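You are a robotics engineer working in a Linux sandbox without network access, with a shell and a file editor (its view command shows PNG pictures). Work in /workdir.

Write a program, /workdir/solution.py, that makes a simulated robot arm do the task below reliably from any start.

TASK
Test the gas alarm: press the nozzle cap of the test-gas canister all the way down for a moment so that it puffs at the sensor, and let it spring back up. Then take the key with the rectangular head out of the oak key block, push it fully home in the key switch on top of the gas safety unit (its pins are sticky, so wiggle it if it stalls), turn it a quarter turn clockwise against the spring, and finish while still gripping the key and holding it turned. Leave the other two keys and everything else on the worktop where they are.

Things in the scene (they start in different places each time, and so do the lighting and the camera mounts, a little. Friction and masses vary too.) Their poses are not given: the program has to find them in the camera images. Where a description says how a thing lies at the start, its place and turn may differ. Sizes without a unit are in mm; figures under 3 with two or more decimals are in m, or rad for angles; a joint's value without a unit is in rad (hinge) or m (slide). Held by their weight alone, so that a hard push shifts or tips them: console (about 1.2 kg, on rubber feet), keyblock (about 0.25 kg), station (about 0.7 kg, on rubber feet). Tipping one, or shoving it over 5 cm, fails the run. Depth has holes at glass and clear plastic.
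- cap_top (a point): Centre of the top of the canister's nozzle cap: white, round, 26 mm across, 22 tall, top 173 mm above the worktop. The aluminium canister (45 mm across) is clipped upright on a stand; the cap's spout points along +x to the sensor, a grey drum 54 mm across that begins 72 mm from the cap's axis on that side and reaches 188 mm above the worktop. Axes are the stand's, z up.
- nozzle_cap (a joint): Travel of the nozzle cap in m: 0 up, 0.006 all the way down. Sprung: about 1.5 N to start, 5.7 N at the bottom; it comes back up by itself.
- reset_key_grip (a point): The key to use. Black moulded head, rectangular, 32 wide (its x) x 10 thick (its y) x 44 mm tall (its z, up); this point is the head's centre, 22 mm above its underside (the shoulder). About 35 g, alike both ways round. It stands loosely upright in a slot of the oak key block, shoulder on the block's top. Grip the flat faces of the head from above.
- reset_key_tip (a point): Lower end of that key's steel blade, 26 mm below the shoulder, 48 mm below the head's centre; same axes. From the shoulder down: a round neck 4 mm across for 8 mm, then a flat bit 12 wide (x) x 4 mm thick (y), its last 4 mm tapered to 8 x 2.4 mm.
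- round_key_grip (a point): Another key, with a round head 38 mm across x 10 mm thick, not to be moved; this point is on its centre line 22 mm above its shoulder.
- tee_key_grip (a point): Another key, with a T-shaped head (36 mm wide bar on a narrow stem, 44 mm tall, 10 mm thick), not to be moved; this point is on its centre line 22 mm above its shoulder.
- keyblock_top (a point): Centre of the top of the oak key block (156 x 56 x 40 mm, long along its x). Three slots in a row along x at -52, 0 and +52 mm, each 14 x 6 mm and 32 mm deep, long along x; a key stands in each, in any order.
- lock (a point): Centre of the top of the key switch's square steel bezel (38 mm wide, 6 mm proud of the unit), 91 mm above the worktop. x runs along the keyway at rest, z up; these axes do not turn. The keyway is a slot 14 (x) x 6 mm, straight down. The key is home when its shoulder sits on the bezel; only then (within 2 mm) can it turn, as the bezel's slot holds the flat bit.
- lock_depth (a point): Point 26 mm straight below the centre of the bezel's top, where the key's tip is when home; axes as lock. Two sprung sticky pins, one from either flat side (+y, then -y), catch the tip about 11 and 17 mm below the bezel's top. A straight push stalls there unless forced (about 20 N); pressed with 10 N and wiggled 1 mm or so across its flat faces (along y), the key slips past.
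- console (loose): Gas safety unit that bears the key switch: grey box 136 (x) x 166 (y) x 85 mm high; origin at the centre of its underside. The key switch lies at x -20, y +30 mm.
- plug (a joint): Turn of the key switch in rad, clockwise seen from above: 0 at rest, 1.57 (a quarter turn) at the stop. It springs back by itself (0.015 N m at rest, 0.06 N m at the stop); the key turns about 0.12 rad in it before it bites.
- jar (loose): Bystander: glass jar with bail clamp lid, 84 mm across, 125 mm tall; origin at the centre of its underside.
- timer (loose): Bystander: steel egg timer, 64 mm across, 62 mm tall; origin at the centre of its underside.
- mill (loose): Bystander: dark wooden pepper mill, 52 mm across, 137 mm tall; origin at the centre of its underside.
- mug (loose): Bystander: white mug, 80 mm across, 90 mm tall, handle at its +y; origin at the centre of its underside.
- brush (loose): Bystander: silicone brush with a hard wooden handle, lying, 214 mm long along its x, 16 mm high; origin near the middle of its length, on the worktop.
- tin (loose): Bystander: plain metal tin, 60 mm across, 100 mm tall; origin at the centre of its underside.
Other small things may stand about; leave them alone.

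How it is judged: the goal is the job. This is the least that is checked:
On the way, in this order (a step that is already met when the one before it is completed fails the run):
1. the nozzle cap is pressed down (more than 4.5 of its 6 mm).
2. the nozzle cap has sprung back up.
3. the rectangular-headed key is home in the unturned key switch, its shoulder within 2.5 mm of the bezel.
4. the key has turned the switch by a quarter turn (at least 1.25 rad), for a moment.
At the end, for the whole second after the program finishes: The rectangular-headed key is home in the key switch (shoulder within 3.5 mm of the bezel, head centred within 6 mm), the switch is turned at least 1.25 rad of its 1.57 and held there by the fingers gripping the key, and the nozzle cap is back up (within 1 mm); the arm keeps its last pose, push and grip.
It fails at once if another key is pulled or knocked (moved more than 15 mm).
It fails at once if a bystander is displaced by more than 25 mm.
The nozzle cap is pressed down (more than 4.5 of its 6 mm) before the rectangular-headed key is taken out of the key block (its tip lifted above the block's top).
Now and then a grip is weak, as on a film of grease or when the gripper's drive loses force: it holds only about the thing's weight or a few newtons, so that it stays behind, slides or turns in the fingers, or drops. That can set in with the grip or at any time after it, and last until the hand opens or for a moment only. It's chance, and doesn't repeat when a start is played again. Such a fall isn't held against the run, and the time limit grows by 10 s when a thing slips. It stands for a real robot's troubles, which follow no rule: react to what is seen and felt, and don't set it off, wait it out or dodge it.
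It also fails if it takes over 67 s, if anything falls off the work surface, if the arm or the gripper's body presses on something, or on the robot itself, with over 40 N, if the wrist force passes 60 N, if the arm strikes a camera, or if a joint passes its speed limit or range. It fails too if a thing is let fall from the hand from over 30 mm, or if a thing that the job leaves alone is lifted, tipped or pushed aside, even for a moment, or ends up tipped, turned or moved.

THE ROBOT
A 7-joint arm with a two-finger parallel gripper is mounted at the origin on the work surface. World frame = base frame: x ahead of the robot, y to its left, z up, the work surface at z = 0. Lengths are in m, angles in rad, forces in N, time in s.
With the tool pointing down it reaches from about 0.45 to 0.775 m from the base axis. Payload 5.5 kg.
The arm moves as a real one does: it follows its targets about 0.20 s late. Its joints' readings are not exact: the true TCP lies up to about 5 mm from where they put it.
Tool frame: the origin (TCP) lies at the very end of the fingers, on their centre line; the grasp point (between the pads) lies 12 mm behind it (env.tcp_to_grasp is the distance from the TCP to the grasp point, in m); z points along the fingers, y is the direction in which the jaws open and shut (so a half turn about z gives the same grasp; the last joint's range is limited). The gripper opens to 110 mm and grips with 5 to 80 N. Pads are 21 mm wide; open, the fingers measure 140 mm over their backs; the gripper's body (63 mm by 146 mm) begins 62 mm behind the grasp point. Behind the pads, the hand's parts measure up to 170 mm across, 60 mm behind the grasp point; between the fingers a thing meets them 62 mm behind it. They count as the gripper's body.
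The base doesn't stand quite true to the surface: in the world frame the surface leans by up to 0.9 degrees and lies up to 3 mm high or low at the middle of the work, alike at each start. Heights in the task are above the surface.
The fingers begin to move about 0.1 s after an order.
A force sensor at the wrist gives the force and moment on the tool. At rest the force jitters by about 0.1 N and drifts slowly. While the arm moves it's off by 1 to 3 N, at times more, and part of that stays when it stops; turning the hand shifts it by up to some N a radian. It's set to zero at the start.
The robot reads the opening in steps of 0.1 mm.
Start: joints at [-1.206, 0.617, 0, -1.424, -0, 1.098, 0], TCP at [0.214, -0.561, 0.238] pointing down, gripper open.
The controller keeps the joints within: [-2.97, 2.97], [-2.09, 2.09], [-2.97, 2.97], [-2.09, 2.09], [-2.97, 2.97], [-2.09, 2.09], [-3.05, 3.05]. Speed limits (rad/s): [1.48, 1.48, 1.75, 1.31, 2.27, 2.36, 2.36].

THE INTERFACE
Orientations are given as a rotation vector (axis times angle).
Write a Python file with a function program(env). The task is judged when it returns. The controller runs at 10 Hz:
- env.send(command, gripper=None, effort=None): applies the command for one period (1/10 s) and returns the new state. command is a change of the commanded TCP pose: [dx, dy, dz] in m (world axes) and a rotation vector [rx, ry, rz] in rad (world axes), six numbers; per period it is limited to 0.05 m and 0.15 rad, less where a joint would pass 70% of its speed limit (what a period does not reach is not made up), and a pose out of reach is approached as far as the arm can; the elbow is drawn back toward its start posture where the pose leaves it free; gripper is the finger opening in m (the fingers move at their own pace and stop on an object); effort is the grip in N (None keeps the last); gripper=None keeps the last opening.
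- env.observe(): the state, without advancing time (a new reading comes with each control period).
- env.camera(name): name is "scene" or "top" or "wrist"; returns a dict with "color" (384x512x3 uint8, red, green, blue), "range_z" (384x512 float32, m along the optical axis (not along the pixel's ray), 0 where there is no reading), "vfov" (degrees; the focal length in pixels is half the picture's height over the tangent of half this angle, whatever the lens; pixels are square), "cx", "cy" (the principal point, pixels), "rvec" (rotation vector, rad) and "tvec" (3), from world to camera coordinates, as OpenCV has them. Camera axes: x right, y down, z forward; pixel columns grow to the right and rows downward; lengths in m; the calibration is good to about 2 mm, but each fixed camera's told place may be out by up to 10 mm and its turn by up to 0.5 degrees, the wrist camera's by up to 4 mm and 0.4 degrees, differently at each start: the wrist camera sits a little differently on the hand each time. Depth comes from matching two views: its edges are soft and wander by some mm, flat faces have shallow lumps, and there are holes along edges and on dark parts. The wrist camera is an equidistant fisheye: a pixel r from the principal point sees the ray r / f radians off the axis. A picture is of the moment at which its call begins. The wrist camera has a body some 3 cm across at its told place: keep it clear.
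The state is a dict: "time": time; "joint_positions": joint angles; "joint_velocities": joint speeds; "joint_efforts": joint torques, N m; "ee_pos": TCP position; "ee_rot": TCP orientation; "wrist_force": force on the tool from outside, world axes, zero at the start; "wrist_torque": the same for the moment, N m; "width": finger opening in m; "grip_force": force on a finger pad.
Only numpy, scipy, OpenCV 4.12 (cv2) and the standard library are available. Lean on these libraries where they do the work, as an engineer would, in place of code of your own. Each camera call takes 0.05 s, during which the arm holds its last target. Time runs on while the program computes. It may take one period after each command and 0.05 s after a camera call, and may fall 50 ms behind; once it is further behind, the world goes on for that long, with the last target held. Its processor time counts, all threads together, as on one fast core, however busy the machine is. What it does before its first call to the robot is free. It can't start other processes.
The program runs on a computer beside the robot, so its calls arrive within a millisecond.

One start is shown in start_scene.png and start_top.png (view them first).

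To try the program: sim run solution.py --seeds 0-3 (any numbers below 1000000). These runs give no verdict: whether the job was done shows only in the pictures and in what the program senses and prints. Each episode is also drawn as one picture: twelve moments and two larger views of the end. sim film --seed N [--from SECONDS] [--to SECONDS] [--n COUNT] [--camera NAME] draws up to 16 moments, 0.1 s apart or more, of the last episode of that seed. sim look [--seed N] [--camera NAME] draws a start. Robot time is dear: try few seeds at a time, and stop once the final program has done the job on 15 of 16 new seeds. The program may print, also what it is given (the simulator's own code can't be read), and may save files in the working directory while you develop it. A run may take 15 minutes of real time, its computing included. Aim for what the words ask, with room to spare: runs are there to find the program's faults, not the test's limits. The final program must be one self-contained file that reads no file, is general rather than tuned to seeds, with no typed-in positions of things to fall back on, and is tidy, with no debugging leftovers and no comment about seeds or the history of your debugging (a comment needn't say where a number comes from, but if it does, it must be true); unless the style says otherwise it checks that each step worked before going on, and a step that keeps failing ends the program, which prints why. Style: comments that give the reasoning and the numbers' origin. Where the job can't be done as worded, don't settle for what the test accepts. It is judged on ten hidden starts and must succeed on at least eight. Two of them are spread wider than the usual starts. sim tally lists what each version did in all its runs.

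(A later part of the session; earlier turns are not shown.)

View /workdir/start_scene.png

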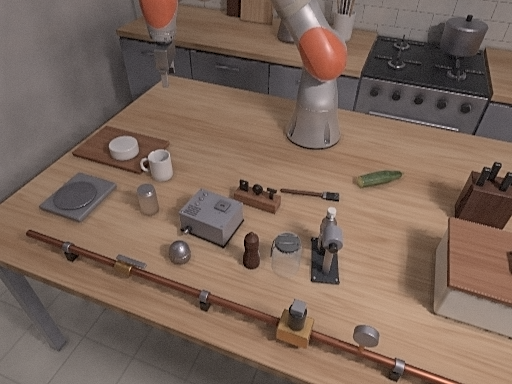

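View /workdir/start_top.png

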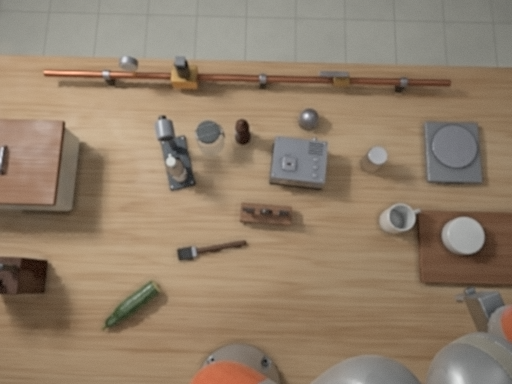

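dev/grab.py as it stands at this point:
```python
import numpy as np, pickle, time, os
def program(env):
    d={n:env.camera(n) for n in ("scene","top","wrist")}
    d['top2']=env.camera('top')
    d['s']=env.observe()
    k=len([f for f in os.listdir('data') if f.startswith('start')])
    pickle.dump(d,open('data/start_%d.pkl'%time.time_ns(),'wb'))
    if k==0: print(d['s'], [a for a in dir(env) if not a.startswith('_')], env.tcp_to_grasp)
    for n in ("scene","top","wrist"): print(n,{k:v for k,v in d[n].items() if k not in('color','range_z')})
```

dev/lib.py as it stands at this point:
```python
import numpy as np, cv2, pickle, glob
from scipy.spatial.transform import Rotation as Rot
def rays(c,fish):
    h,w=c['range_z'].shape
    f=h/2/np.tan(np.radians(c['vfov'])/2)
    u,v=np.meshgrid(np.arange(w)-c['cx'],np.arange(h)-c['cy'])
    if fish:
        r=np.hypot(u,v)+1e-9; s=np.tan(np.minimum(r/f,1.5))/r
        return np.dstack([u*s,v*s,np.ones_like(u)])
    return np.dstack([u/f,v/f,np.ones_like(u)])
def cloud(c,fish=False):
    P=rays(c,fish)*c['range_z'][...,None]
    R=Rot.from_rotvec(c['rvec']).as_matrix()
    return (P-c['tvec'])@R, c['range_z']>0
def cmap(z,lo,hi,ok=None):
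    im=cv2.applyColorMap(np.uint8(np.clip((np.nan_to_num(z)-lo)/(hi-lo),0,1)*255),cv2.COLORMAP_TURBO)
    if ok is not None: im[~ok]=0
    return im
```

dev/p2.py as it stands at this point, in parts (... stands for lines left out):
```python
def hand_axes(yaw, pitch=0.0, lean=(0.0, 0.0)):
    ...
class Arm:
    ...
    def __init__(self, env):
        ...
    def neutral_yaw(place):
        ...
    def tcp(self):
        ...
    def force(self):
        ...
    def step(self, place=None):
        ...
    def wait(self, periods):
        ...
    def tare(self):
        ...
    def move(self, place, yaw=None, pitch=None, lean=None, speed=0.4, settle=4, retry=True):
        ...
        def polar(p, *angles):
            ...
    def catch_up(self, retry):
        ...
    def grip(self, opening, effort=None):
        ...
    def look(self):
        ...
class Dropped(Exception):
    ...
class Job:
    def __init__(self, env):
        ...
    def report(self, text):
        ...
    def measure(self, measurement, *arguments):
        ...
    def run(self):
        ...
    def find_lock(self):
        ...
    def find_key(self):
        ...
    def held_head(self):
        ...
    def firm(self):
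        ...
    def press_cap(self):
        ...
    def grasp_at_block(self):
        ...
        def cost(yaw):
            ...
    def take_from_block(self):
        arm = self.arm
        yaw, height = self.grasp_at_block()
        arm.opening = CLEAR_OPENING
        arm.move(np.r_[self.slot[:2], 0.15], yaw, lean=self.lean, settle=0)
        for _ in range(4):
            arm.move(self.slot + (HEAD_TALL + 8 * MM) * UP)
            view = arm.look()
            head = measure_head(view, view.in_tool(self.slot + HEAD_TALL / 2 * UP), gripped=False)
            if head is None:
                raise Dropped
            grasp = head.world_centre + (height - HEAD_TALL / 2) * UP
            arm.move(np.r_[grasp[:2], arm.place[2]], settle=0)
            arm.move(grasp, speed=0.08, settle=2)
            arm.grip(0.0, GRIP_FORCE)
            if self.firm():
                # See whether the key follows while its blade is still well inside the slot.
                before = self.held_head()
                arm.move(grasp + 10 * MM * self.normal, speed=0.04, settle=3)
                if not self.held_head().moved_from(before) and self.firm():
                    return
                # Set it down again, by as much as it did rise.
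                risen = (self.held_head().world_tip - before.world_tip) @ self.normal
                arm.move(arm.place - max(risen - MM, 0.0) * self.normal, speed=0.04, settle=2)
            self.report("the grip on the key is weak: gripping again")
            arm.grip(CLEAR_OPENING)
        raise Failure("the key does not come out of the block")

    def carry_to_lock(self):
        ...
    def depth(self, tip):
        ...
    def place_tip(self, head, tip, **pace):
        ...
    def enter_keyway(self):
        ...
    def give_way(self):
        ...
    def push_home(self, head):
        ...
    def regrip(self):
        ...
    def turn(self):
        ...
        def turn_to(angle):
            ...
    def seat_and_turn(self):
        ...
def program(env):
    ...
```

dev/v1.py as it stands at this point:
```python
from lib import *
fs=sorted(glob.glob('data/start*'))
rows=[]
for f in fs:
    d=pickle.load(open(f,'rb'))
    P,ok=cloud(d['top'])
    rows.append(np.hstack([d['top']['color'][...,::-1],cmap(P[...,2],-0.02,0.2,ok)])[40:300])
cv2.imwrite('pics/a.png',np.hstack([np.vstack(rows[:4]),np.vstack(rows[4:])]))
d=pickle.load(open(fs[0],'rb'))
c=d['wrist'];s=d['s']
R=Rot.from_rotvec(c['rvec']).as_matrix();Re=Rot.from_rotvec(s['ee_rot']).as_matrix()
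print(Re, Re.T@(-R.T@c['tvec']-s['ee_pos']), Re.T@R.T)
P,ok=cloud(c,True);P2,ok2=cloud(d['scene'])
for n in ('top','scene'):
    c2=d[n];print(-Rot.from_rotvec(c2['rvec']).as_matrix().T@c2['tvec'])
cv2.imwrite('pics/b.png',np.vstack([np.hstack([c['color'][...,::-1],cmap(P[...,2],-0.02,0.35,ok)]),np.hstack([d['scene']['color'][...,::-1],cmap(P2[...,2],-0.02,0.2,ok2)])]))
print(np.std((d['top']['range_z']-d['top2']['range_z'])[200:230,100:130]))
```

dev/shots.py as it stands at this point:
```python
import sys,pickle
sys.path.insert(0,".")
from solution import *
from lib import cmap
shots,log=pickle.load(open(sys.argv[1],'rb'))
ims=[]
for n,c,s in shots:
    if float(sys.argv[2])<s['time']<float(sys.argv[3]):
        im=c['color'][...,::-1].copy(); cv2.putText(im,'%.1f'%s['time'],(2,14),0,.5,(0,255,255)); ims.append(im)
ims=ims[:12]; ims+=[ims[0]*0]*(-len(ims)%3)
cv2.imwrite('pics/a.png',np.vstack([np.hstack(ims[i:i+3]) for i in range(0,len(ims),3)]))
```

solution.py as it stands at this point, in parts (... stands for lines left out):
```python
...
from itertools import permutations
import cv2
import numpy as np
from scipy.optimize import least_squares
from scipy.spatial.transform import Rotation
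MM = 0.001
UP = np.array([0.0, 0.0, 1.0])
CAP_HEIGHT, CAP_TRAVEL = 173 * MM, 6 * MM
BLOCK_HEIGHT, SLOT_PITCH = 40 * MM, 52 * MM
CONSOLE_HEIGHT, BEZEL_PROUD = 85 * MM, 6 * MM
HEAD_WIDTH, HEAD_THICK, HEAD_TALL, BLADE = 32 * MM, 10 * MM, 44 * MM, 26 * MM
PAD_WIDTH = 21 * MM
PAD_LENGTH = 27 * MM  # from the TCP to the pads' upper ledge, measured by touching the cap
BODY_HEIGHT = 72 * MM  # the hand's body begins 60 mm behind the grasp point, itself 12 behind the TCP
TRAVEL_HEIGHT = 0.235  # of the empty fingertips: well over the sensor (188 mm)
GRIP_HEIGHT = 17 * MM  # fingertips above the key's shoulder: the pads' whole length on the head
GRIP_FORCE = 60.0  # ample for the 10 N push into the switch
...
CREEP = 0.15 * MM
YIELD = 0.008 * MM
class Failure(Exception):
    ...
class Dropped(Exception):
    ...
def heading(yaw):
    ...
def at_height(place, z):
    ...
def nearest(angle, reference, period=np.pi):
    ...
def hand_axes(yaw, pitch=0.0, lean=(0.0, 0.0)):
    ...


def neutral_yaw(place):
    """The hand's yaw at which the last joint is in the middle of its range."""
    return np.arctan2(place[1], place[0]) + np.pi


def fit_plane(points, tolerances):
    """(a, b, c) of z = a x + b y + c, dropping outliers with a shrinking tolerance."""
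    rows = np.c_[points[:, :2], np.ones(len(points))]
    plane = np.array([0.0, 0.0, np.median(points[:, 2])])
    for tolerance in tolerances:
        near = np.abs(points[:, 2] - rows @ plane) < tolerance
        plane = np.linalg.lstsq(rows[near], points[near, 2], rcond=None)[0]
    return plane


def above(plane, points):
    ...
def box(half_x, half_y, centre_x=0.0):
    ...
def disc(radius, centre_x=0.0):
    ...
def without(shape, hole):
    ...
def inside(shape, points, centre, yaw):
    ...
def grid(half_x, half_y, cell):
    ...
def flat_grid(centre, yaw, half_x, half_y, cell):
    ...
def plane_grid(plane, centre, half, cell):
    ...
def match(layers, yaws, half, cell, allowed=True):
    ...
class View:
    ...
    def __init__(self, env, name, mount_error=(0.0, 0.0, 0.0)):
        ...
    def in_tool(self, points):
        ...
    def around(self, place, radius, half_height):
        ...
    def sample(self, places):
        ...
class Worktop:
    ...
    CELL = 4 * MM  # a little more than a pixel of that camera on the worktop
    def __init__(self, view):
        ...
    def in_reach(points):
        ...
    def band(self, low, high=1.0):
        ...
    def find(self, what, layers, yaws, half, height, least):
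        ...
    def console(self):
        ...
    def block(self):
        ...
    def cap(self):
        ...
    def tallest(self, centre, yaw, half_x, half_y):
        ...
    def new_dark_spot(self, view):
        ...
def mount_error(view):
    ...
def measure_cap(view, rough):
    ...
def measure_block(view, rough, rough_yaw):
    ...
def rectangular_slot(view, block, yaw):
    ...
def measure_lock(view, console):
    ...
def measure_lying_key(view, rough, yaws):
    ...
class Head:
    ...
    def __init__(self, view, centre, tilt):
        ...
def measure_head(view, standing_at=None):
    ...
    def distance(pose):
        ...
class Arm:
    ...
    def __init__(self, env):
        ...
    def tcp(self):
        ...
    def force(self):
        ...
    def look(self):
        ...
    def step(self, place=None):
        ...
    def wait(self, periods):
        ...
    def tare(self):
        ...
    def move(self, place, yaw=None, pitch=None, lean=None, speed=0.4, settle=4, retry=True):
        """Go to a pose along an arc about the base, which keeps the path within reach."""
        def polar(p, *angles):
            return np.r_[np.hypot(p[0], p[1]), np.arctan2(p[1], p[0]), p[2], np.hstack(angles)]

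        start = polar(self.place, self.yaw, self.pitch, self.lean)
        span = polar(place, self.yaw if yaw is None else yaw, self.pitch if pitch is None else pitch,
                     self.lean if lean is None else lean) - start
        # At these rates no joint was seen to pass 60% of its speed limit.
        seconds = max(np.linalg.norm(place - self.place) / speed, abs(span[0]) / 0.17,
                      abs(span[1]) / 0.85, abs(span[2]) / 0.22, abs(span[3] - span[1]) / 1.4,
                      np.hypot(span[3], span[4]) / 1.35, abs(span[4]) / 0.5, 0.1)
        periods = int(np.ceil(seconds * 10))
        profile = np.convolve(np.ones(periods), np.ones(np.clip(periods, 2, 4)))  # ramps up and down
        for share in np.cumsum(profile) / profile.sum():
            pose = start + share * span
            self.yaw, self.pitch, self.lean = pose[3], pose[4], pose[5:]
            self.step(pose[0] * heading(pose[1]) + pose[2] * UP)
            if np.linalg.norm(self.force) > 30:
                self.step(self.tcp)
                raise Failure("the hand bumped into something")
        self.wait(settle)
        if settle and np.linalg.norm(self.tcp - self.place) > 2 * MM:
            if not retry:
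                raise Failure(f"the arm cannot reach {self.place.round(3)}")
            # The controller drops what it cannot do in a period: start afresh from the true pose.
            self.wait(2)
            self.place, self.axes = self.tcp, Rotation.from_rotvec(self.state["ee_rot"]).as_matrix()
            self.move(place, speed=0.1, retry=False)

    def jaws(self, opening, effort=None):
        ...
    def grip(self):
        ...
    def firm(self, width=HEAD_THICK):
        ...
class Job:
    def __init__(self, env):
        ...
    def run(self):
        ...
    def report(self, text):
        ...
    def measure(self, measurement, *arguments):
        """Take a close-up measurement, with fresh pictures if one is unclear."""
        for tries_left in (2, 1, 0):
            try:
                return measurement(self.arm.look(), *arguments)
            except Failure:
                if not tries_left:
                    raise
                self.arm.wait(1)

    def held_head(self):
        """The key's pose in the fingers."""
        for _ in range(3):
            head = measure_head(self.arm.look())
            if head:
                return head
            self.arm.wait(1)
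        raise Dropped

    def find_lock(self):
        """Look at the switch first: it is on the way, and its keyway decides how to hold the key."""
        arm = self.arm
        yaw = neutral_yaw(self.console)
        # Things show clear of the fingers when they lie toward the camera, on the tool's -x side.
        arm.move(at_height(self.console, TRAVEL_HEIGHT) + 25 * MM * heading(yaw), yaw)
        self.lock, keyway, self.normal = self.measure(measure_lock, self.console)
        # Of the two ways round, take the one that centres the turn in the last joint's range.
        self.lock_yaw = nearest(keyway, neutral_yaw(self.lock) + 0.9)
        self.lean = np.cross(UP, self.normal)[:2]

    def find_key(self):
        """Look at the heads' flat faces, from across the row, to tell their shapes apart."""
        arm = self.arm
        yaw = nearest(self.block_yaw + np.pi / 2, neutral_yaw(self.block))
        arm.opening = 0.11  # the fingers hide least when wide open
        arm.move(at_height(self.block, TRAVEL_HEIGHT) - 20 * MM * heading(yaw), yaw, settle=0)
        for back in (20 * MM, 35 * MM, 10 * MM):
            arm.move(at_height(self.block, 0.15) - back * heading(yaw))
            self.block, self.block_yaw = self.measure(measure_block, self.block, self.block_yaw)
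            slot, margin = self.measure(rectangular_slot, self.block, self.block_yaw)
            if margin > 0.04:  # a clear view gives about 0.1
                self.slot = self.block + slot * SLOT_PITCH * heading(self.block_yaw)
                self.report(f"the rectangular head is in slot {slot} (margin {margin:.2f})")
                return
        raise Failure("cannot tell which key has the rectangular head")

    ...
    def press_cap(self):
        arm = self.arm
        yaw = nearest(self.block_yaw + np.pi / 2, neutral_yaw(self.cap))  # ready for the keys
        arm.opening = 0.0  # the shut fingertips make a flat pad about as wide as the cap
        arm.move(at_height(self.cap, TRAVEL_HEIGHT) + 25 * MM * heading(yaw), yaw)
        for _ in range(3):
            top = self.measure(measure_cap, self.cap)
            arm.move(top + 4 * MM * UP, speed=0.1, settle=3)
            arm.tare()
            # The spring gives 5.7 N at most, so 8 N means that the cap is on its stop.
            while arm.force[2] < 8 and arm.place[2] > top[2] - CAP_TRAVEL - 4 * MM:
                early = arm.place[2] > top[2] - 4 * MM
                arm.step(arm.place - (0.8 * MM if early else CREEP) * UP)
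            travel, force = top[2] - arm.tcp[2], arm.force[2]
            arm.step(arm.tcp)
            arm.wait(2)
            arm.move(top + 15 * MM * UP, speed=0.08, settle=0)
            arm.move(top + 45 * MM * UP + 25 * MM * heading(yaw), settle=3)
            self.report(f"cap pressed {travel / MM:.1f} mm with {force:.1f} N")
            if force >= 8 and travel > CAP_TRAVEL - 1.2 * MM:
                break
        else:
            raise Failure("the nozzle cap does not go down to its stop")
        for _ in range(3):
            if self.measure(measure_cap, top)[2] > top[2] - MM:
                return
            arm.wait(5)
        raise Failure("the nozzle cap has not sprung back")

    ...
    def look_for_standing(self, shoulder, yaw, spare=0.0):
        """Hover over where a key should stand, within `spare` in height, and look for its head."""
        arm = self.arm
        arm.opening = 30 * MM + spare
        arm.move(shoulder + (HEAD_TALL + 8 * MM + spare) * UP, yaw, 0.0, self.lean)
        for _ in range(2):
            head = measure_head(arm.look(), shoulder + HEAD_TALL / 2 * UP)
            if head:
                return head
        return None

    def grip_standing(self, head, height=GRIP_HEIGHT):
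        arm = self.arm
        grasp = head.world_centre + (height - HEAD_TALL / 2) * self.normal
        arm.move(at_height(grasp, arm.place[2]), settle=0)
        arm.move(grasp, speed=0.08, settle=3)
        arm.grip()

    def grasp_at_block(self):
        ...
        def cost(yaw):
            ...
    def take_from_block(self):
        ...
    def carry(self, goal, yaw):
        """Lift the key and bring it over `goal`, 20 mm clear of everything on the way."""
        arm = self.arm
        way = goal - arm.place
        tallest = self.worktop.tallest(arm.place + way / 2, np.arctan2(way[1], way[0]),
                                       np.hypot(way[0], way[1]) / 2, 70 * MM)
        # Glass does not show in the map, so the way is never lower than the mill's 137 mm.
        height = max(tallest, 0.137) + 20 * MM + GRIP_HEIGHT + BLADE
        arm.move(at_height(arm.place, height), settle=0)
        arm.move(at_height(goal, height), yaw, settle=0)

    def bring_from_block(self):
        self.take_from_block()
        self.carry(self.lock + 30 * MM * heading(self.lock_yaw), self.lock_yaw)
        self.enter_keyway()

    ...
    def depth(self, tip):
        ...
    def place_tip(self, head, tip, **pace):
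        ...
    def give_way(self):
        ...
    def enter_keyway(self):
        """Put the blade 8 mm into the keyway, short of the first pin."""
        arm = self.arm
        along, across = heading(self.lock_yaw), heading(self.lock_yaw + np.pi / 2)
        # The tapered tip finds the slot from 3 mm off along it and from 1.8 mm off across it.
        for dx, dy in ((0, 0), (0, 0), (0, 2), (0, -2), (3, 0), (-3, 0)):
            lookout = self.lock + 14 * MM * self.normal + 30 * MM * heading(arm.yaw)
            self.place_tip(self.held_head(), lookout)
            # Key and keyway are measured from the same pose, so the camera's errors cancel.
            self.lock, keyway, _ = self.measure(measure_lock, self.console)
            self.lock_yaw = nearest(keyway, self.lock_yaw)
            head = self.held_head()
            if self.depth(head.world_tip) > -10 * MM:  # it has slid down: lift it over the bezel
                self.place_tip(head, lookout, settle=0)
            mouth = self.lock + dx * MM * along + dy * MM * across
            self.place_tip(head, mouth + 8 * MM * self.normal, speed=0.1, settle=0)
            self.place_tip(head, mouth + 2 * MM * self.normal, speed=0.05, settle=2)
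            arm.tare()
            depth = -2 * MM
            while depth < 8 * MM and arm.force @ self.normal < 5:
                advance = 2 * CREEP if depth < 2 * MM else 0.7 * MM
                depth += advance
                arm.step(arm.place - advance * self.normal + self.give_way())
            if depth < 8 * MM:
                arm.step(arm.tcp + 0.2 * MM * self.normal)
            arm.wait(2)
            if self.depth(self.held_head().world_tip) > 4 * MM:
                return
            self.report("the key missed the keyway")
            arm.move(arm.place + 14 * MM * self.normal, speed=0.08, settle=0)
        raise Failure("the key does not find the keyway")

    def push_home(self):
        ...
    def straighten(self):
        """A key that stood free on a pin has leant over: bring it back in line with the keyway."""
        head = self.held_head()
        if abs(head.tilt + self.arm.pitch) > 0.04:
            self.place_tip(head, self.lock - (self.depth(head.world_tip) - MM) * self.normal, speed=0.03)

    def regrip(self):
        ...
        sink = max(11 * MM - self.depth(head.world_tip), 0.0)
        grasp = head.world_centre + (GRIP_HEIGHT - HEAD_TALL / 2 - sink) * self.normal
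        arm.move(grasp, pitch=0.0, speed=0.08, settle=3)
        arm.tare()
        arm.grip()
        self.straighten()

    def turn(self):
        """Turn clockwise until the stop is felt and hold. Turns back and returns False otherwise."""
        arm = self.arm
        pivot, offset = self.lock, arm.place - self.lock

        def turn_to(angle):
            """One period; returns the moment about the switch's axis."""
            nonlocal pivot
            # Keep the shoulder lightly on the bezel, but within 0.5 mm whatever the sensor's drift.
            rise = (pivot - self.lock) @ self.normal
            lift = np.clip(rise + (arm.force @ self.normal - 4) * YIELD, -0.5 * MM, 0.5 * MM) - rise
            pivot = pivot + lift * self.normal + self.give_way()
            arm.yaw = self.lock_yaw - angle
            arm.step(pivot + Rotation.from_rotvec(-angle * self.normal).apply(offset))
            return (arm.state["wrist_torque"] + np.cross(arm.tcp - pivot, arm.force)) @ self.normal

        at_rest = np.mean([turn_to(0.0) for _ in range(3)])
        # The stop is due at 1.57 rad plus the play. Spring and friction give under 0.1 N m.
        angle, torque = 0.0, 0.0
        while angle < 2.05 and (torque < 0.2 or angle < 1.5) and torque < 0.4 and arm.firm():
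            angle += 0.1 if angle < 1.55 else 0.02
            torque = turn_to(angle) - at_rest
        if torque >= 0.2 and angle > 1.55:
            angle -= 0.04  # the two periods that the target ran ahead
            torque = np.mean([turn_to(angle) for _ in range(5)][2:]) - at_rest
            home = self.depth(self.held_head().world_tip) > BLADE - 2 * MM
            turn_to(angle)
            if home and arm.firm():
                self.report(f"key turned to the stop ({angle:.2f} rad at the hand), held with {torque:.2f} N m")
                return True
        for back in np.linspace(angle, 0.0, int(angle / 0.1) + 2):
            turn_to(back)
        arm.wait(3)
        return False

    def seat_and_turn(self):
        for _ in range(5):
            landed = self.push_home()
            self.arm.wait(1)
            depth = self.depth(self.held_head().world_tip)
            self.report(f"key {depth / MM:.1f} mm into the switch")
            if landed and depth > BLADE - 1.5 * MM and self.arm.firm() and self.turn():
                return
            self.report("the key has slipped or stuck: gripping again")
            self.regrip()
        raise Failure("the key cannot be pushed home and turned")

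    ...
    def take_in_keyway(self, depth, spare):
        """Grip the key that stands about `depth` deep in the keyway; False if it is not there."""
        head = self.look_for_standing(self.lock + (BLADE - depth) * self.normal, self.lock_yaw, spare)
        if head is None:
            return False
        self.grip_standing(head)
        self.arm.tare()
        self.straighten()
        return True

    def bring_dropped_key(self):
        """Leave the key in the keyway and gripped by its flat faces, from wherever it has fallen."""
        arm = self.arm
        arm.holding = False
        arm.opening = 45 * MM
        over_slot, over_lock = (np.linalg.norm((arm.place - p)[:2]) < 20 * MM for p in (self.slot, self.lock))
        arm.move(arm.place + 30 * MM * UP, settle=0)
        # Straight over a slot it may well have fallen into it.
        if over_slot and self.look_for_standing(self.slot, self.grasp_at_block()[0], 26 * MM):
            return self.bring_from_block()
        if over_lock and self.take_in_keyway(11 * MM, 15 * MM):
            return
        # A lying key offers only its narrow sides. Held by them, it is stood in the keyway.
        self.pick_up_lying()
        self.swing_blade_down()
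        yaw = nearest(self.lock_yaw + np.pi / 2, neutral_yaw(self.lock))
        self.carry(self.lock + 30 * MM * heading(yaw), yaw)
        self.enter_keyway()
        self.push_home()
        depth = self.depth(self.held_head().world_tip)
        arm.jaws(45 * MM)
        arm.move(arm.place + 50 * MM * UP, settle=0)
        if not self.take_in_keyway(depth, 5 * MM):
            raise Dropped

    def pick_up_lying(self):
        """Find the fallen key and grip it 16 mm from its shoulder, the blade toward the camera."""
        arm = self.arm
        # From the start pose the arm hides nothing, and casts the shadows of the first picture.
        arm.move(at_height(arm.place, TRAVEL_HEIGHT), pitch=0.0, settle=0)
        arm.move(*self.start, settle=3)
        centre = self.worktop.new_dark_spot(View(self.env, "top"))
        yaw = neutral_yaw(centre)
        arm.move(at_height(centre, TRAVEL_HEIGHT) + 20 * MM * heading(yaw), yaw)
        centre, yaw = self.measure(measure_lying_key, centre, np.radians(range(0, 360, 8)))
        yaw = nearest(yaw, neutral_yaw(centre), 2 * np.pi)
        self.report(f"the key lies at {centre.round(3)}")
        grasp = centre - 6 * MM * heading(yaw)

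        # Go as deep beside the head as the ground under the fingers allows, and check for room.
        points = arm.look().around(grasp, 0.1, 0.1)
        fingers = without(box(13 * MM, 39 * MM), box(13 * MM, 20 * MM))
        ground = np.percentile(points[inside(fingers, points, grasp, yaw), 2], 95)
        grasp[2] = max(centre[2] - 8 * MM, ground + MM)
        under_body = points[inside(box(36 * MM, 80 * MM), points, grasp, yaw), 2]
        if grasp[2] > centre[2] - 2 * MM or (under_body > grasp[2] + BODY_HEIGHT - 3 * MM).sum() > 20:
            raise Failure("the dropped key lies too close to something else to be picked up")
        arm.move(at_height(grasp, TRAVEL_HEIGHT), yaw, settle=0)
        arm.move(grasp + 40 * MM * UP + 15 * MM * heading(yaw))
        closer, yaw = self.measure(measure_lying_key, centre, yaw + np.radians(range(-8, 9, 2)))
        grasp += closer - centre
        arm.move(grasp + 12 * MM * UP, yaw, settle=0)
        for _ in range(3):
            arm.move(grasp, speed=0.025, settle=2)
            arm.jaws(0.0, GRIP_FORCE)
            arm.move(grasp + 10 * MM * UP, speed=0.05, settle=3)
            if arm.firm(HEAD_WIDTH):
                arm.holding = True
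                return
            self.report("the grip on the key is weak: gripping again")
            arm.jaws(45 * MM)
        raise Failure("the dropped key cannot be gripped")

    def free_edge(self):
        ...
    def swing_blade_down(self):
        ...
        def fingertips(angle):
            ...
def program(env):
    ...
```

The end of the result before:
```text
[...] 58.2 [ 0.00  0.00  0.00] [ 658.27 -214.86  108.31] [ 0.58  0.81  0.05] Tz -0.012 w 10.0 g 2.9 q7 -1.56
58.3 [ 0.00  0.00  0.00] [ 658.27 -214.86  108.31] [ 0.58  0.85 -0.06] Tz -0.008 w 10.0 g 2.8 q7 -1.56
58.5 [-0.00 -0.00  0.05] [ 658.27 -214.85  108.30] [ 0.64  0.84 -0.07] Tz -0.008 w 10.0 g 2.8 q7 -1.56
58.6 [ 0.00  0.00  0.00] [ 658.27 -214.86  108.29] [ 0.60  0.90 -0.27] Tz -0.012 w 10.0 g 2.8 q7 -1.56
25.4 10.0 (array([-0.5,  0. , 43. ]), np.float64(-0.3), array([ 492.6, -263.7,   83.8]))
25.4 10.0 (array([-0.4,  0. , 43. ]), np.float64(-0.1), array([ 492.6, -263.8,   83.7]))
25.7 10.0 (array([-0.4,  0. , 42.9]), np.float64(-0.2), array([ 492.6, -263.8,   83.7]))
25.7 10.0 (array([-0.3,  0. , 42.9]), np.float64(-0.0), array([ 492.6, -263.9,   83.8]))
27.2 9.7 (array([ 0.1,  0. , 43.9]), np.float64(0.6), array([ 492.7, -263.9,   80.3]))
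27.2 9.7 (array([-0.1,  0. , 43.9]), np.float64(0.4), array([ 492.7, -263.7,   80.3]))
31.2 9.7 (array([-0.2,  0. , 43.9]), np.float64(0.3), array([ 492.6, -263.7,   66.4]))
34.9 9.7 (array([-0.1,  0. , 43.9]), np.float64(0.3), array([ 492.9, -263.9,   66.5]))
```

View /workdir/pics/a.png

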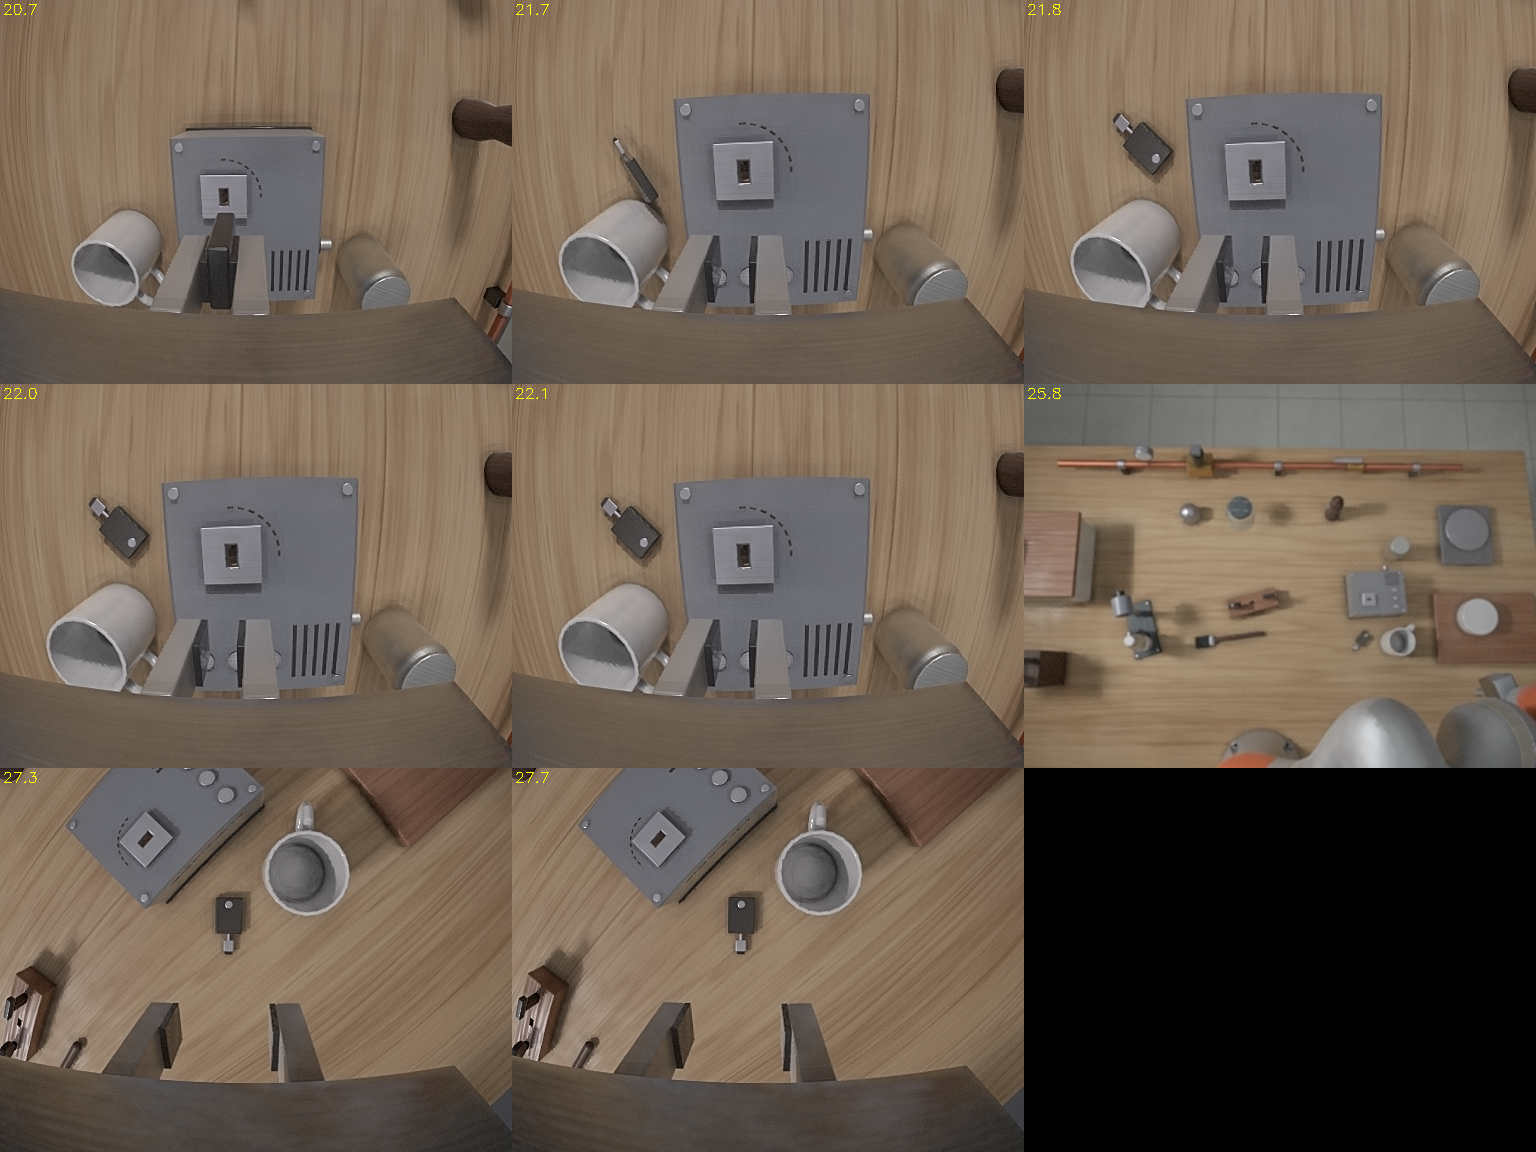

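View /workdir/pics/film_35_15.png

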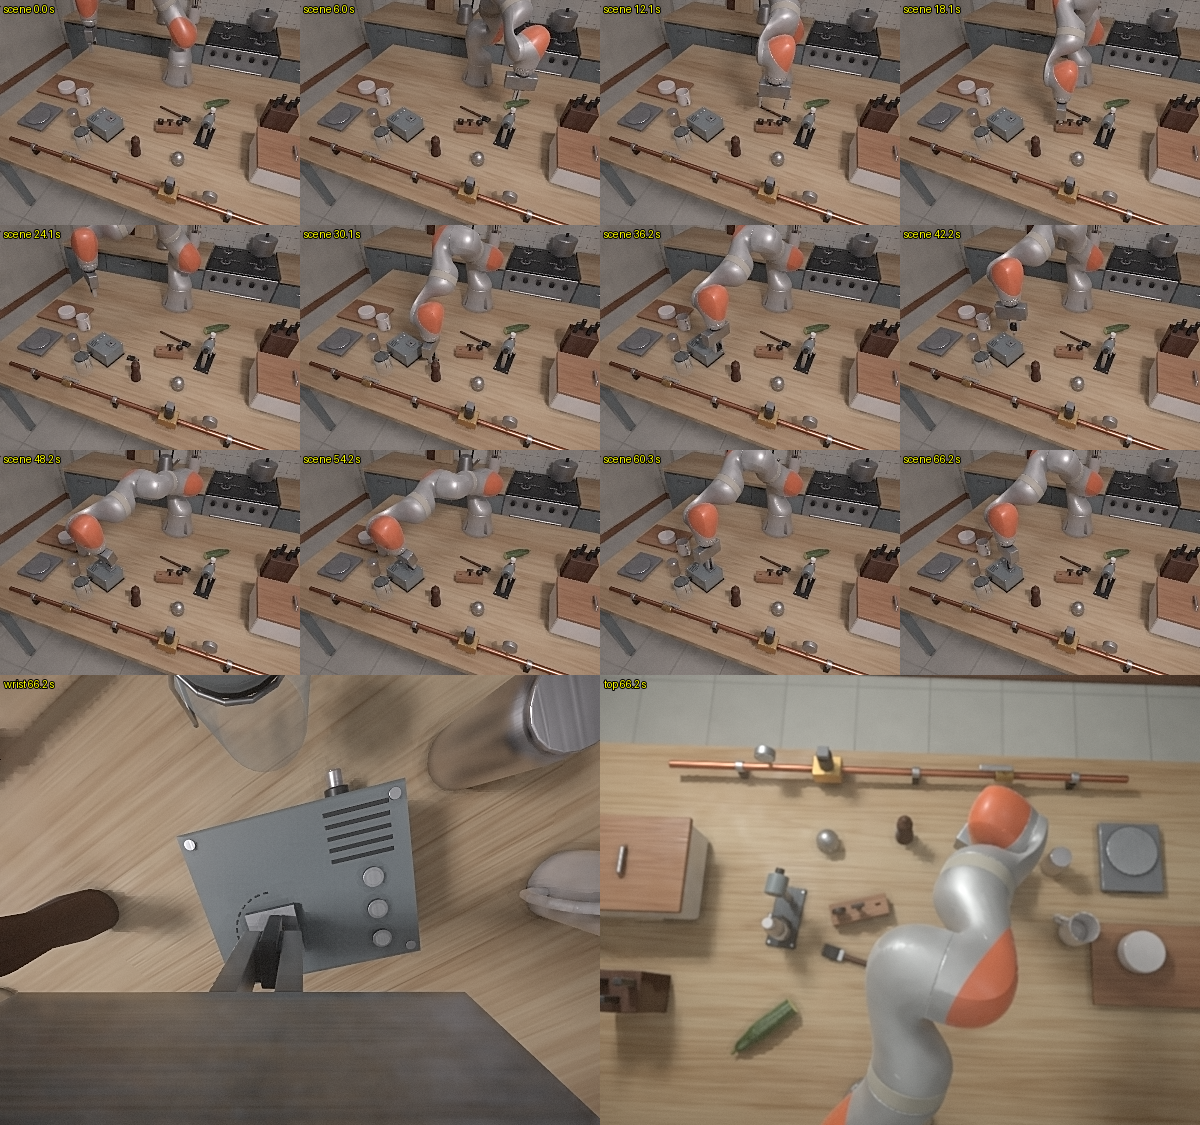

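```bash
cd /workdir; python3 - <<'E'
s=open('solution.py').read()
def rep(a,b):
    global s
    assert s.count(a)==1,a
    s=s.replace(a,b)
rep('''    def turn(self):
        """Turn clockwise until the stop is felt and hold. Turns back and returns False otherwise."""
        arm = self.arm
        pivot, offset = self.lock, arm.place - self.lock
''','''    def turn(self, head):
        """Turn clockwise until the stop is felt and hold. Turns back and returns False otherwise."""
        arm = self.arm
        # The seated key itself shows best where the switch's axis is.
        pivot = head.world_centre + self.depth(head.world_centre) * self.normal
        offset = arm.place - pivot
''')
rep('''            depth = self.depth(self.held_head().world_tip)
            self.report(f"key {depth / MM:.1f} mm into the switch")
            if landed and depth > BLADE - 1.5 * MM and self.arm.firm() and self.turn():''','''            head = self.held_head()
            depth = self.depth(head.world_tip)
            self.report(f"key {depth / MM:.1f} mm into the switch")
            if landed and depth > BLADE - 1.5 * MM and self.arm.firm() and self.turn(head):''')
rep('''            self.arm.wait(1)
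        raise Dropped
''','''            self.arm.wait(1)
        if self.arm.state["grip_force"] > 1:  # opening now might let the key fall
            raise Failure("the fingers hold something, but the camera does not show the key's head")
        raise Dropped
''')
rep('''        # Glass does not show in the map, so the way is never lower than the mill's 137 mm.
        height = max(tallest, 0.137) + 20 * MM + GRIP_HEIGHT + BLADE
''','''        # Glass does not show in the map, so the way is never lower than the tallest bystander
        # (137 mm). Gripped high, the key hangs 55 mm below the fingertips.
        height = max(tallest, 0.137) + 20 * MM + 55 * MM
''')
rep("        # At these rates no joint was seen to pass 60% of its speed limit.\n","        # These rates keep the joints under the 70% of their limits at which the controller clips.\n")
rep("        ground = np.percentile(points[inside(fingers, points, grasp, yaw), 2], 95)\n","        beside = points[inside(fingers, points, grasp, yaw), 2]\n        ground = np.percentile(beside, 95) if len(beside) else np.inf\n")
rep('''"""Hover over where a key should stand, within `spare` in height, and look for its head."""''','''"""Look for a key's head from just over its place; `spare` is extra room for the fingers."""''')
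rep("        self.grip_standing(head)\n        self.arm.tare()\n","        self.grip_standing(head)\n")
rep("        arm.move(grasp, speed=0.08, settle=3)\n        arm.grip()\n\n    def grasp_at","        arm.move(grasp, speed=0.08, settle=2)\n        arm.tare()\n        arm.grip()\n\n    def grasp_at")
open('solution.py','w').write(s)
E
mkdir -p data/old; mv data/start_* data/old; sim run dev/grab.py --seeds 100-139 >/dev/null
cat > dev/t3.py <<'E'
import sys,pickle,glob
sys.path.insert(0,".")
import solution as S
from solution import *
from lib import cmap
np.set_printoptions(precision=3,suppress=True,linewidth=200)
class E:
    def __init__(s,d): s.d=d
    def observe(s): return s.d['s']
    def camera(s,n): return s.d[n]
m0=S.match; sc=[]
def m(*a,**k):
    r=m0(*a,**k); sc.append(r[0]); return r
S.match=m; ims=[]
for f in sorted(glob.glob('data/start*')):
    sc.clear(); J=Job(E(pickle.load(open(f,'rb'))))
    J.lock_yaw=nearest(J.console_yaw+np.pi/2,neutral_yaw(J.console)+.9); g=[]
    for k in(-1,0,1):
        J.slot=J.block+k*.052*heading(J.block_yaw); y,h=J.grasp_at_block(); g.append((round(y-J.lock_yaw,1).item(),round(h*1e3)))
    r=lambda p:round(float(np.hypot(*p[:2])),2)
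    print(np.round(sc,2),r(J.console),round(np.degrees(J.console_yaw)),r(J.block),round(np.degrees(J.block_yaw)),r(J.cap),(J.arm.mount_error*1e3).round(1),g)
    im=cmap(J.worktop.height,-.02,.2)
    for p in (J.console,J.block,J.cap): cv2.circle(im,tuple(((p-J.worktop.cells[0,0])[1::-1]/.004).astype(int)),3,(255,255,255),-1)
    ims.append(im[::-1,::-1][:140,30:330])
cv2.imwrite('pics/a.png',np.vstack([np.hstack(ims[i:i+5]) for i in range(0,40,5)]))
E
python3 dev/t3.py
```

View /workdir/pics/a.png

```text
[0.93 1.38 1.85] 0.6 0 0.5 84 0.58 [-1.2  0.9  2.2] [(-0.1, 17), (-0.1, 17), (-0.1, 17)]
[0.92 1.35 1.86] 0.5 -12 0.69 -90 0.67 [ 2.8  0.7 -1.7] [(0.2, 17), (0.2, 17), (0.2, 29)]
[0.95 1.4  1.84] 0.61 6 0.65 84 0.66 [ 2.   0.1 -2.3] [(-0.2, 17), (-0.2, 29), (-0.2, 29)]
[0.93 1.39 1.96] 0.49 18 0.56 -90 0.52 [ 2.  -1.3 -0.8] [(-3.5, 17), (-0.3, 17), (-0.3, 17)]
[0.94 1.22 1.99] 0.57 -6 0.69 -84 0.62 [-0.3 -3.1 -1.5] [(0.2, 29), (0.2, 17), (0.2, 17)]
[0.96 1.41 2.  ] 0.63 12 0.5 -66 0.58 [ 2.1  1.5 -2.1] [(0.2, 17), (0.2, 17), (0.2, 17)]
[0.94 1.4  1.99] 0.64 6 0.44 48 0.43 [-0.2 -0.3 -2.7] [(-0.8, 17), (-0.8, 17), (-0.8, 17)]
[0.95 1.36 1.93] 0.59 18 0.51 -72 0.62 [ 0.4 -0.6  0.5] [(0.0, 17), (0.0, 17), (0.0, 17)]
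[0.96 1.4  1.95] 0.61 0 0.52 -90 0.6 [ 2.6  0.4 -2.8] [(0.0, 17), (0.0, 17), (0.0, 17)]
[0.94 1.37 1.86] 0.62 -12 0.6 78 0.51 [-0.7 -3.2 -1.5] [(0.0, 17), (0.0, 17), (0.0, 17)]
[0.95 1.37 1.95] 0.67 -18 0.59 78 0.58 [3.  0.7 0.8] [(0.1, 17), (0.1, 17), (0.1, 17)]
[0.95 1.36 1.96] 0.53 6 0.67 -78 0.51 [ 1.6 -0.5 -1.5] [(0.1, 29), (0.1, 29), (0.1, 29)]
[0.97 1.35 1.96] 0.65 -12 0.69 60 0.45 [1.8 0.3 1.3] [(-0.3, 29), (-0.3, 17), (-0.3, 17)]
[0.94 1.37 1.98] 0.7 0 0.52 84 0.55 [-3.1  0.1 -1.2] [(-0.1, 17), (-0.1, 17), (-0.1, 17)]
[0.95 1.34 1.97] 0.59 -18 0.47 -78 0.64 [ 0.1 -1.8 -1.1] [(0.5, 17), (0.5, 17), (0.5, 17)]
[0.96 1.37 2.  ] 0.58 12 0.57 84 0.46 [-1.2  0.4  3. ] [(-0.3, 17), (-0.3, 17), (-0.3, 17)]
[0.94 1.34 1.99] 0.52 -12 0.5 -84 0.6 [-0.1  1.7  0.8] [(0.3, 17), (0.3, 17), (0.3, 17)]
[0.95 1.4  1.96] 0.46 0 0.66 -72 0.71 [-2.9  2.4  0. ] [(0.3, 17), (0.3, 17), (0.3, 17)]
[0.96 1.36 1.95] 0.61 -6 0.5 -78 0.53 [-0.9  0.5  2.9] [(-2.8, 17), (0.3, 17), (0.3, 17)]
[0.94 1.38 2.  ] 0.67 -12 0.57 -90 0.57 [ 4.  -0.6 -2.8] [(0.2, 17), (0.2, 17), (0.2, 17)]
[0.94 1.37 1.96] 0.56 18 0.58 66 0.61 [ 1.7 -0.1  1.6] [(-0.7, 17), (-0.7, 29), (-0.7, 29)]
[0.97 1.37 2.  ] 0.64 -6 0.48 -84 0.54 [-0.1  2.4  0.3] [(-2.9, 17), (0.2, 17), (0.2, 17)]
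[0.95 1.4  1.83] 0.49 6 0.58 72 0.58 [-2.2 -2.1 -2.3] [(-0.4, 17), (-0.4, 17), (-3.6, 17)]
[0.95 1.36 1.86] 0.69 -12 0.51 -90 0.68 [ 0.7  0.8 -3.3] [(0.2, 17), (0.2, 17), (0.2, 17)]
[0.94 1.39 1.84] 0.53 6 0.64 -72 0.66 [2.9 0.3 0.3] [(0.2, 29), (0.2, 17), (0.2, 17)]
[0.95 1.36 1.99] 0.69 -12 0.48 -84 0.61 [ 0.2 -1.1 -1.1] [(0.3, 17), (0.3, 17), (0.3, 17)]
[0.94 1.38 2.  ] 0.55 0 0.56 -66 0.49 [ 1.2  1.9 -0.6] [(0.4, 17), (0.4, 17), (0.4, 17)]
[0.92 1.38 1.96] 0.54 18 0.5 -54 0.63 [1.6 1.5 0.3] [(0.3, 17), (0.3, 17), (0.3, 17)]
[0.96 1.34 1.87] 0.67 -6 0.58 -84 0.66 [-2.4 -1.9 -0.9] [(0.2, 17), (0.2, 17), (0.2, 17)]
[0.95 1.34 1.79] 0.58 -12 0.53 -90 0.63 [ 2.4 -3.  -0.1] [(0.2, 17), (0.2, 17), (0.2, 17)]
[0.95 1.4  2.  ] 0.61 6 0.59 -90 0.59 [ 1.7  2.  -0. ] [(-0.1, 17), (-0.1, 17), (-0.1, 17)]
[0.94 1.38 1.96] 0.62 -12 0.45 84 0.65 [-1.1  1.9  0.3] [(0.1, 17), (0.1, 17), (0.1, 17)]
[0.95 1.37 1.95] 0.61 18 0.53 -66 0.59 [-0.  -1.1 -2.5] [(0.1, 17), (0.1, 17), (0.1, 17)]
[0.94 1.39 1.93] 0.46 12 0.63 84 0.64 [-1.7  3.1  0.5] [(-0.3, 17), (-0.3, 17), (-0.3, 29)]
[0.94 1.38 1.82] 0.69 6 0.56 60 0.57 [-2.2  0.4 -2.3] [(-0.6, 17), (-0.6, 17), (-0.6, 17)]
[0.94 1.37 1.9 ] 0.65 18 0.54 -72 0.57 [1.2 1.7 1.7] [(0.0, 17), (0.0, 17), (0.0, 17)]
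[0.97 1.38 1.96] 0.65 -6 0.62 -72 0.59 [-0.7  3.5  0.6] [(-2.7, 17), (0.4, 17), (0.4, 17)]
[0.95 1.37 1.89] 0.48 -12 0.65 -78 0.63 [-3.2 -0.9 -0.4] [(0.4, 29), (0.4, 29), (0.4, 29)]
[0.95 1.37 1.96] 0.69 18 0.6 72 0.63 [-1.2  5.  -1.6] [(-0.6, 17), (-0.6, 17), (-0.6, 17)]
[0.93 1.36 1.87] 0.66 -18 0.7 -84 0.51 [ 2.2  1.5 -2.6] [(0.4, 29), (0.4, 29), (0.4, 17)]
```

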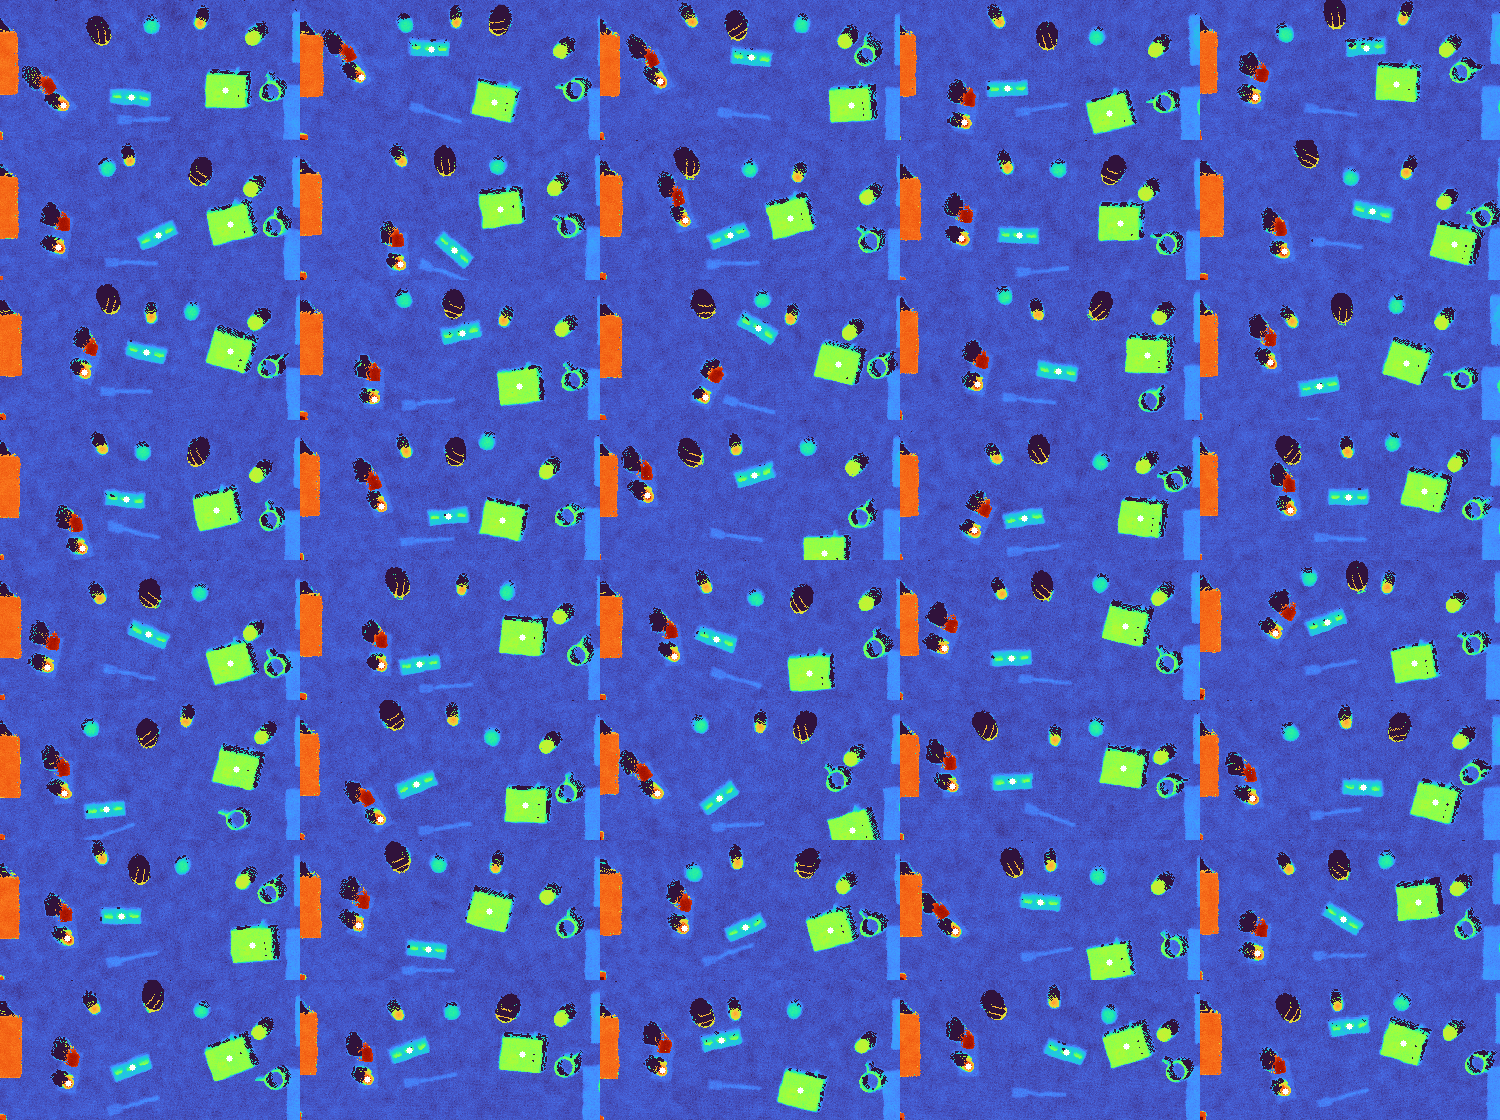

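```bash
cd /workdir; python3 - <<'E'
s=open('solution.py').read()
def rep(a,b):
    global s
    assert s.count(a)==1,a
    s=s.replace(a,b)
rep('''def fit_plane(''','''def viewpoint(place, yaw, offset):
    """A place `offset` from a thing along the hand's x, so that it shows clear of the fingers.

    Looking needs no exact place, so the result is kept within the arm's reach.
    """
    place = place + offset * heading(yaw)
    reach = np.linalg.norm(place[:2])
    return at_height(place * np.clip(reach, 0.435, 0.77) / reach, place[2])


def fit_plane(''')
rep('''        # Things show clear of the fingers when they lie toward the camera, on the tool's -x side.
        arm.move(at_height(self.console, TRAVEL_HEIGHT) + 25 * MM * heading(yaw), yaw)''','''        arm.move(viewpoint(at_height(self.console, TRAVEL_HEIGHT), yaw, 25 * MM), yaw)''')
rep("arm.move(at_height(self.block, TRAVEL_HEIGHT) - 20 * MM * heading(yaw), yaw, settle=0)","arm.move(viewpoint(at_height(self.block, TRAVEL_HEIGHT), yaw, -20 * MM), yaw, settle=0)")
rep("        for back in (20 * MM, 35 * MM, 10 * MM):\n            arm.move(at_height(self.block, 0.15) - back * heading(yaw))","        for back in (20 * MM, 35 * MM, 10 * MM):  # drawn back, the camera looks more from the side\n            arm.move(viewpoint(at_height(self.block, 0.15), yaw, -back))")
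rep("arm.move(at_height(self.cap, TRAVEL_HEIGHT) + 25 * MM * heading(yaw), yaw)","arm.move(viewpoint(at_height(self.cap, TRAVEL_HEIGHT), yaw, 25 * MM), yaw)")
rep("arm.move(top + 45 * MM * UP + 25 * MM * heading(yaw), settle=3)","arm.move(viewpoint(top + 60 * MM * UP, yaw, 25 * MM), settle=3)")
rep("self.carry(self.lock + 30 * MM * heading(self.lock_yaw), self.lock_yaw)","self.carry(viewpoint(self.lock, self.lock_yaw, 30 * MM), self.lock_yaw)")
rep("lookout = self.lock + 14 * MM * self.normal + 30 * MM * heading(arm.yaw)","lookout = viewpoint(self.lock + 14 * MM * self.normal, arm.yaw, 30 * MM)")
rep("self.carry(self.lock + 30 * MM * heading(yaw), yaw)","self.carry(viewpoint(self.lock, yaw, 30 * MM), yaw)")
rep("arm.move(at_height(centre, TRAVEL_HEIGHT) + 20 * MM * heading(yaw), yaw)","arm.move(viewpoint(at_height(centre, TRAVEL_HEIGHT), yaw, 20 * MM), yaw)")
rep("arm.move(grasp + 40 * MM * UP + 15 * MM * heading(yaw))","arm.move(viewpoint(grasp + 40 * MM * UP, yaw, 15 * MM))")
open('solution.py','w').write(s)
E
cat > dev/map.py <<'E'
import subprocess,pickle,glob,cv2,numpy as np
fs=sorted(glob.glob('data/start*'))
for i in (6,11,17,33,37,38,31):
    c=pickle.load(open(fs[i],'rb'))['top']['color'][...,::-1].astype(float); r=[]
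    for s in range(100+i//4*4,104+i//4*4):
        p=subprocess.run(['sim','look','--seed',str(s),'--camera','top'],capture_output=True,text=True).stdout.split()[-1]
        r.append((round(np.abs(cv2.imread(p)-c).mean(),1),s))
    print(i,min(r))
E
python3 dev/map.py
```

```text
6 (np.float64(2.1), 106)
11 (np.float64(2.1), 111)
17 (np.float64(1.8), 116)
33 (np.float64(1.9), 134)
37 (np.float64(1.9), 137)
38 (np.float64(1.9), 138)
31 (np.float64(2.0), 131)
```

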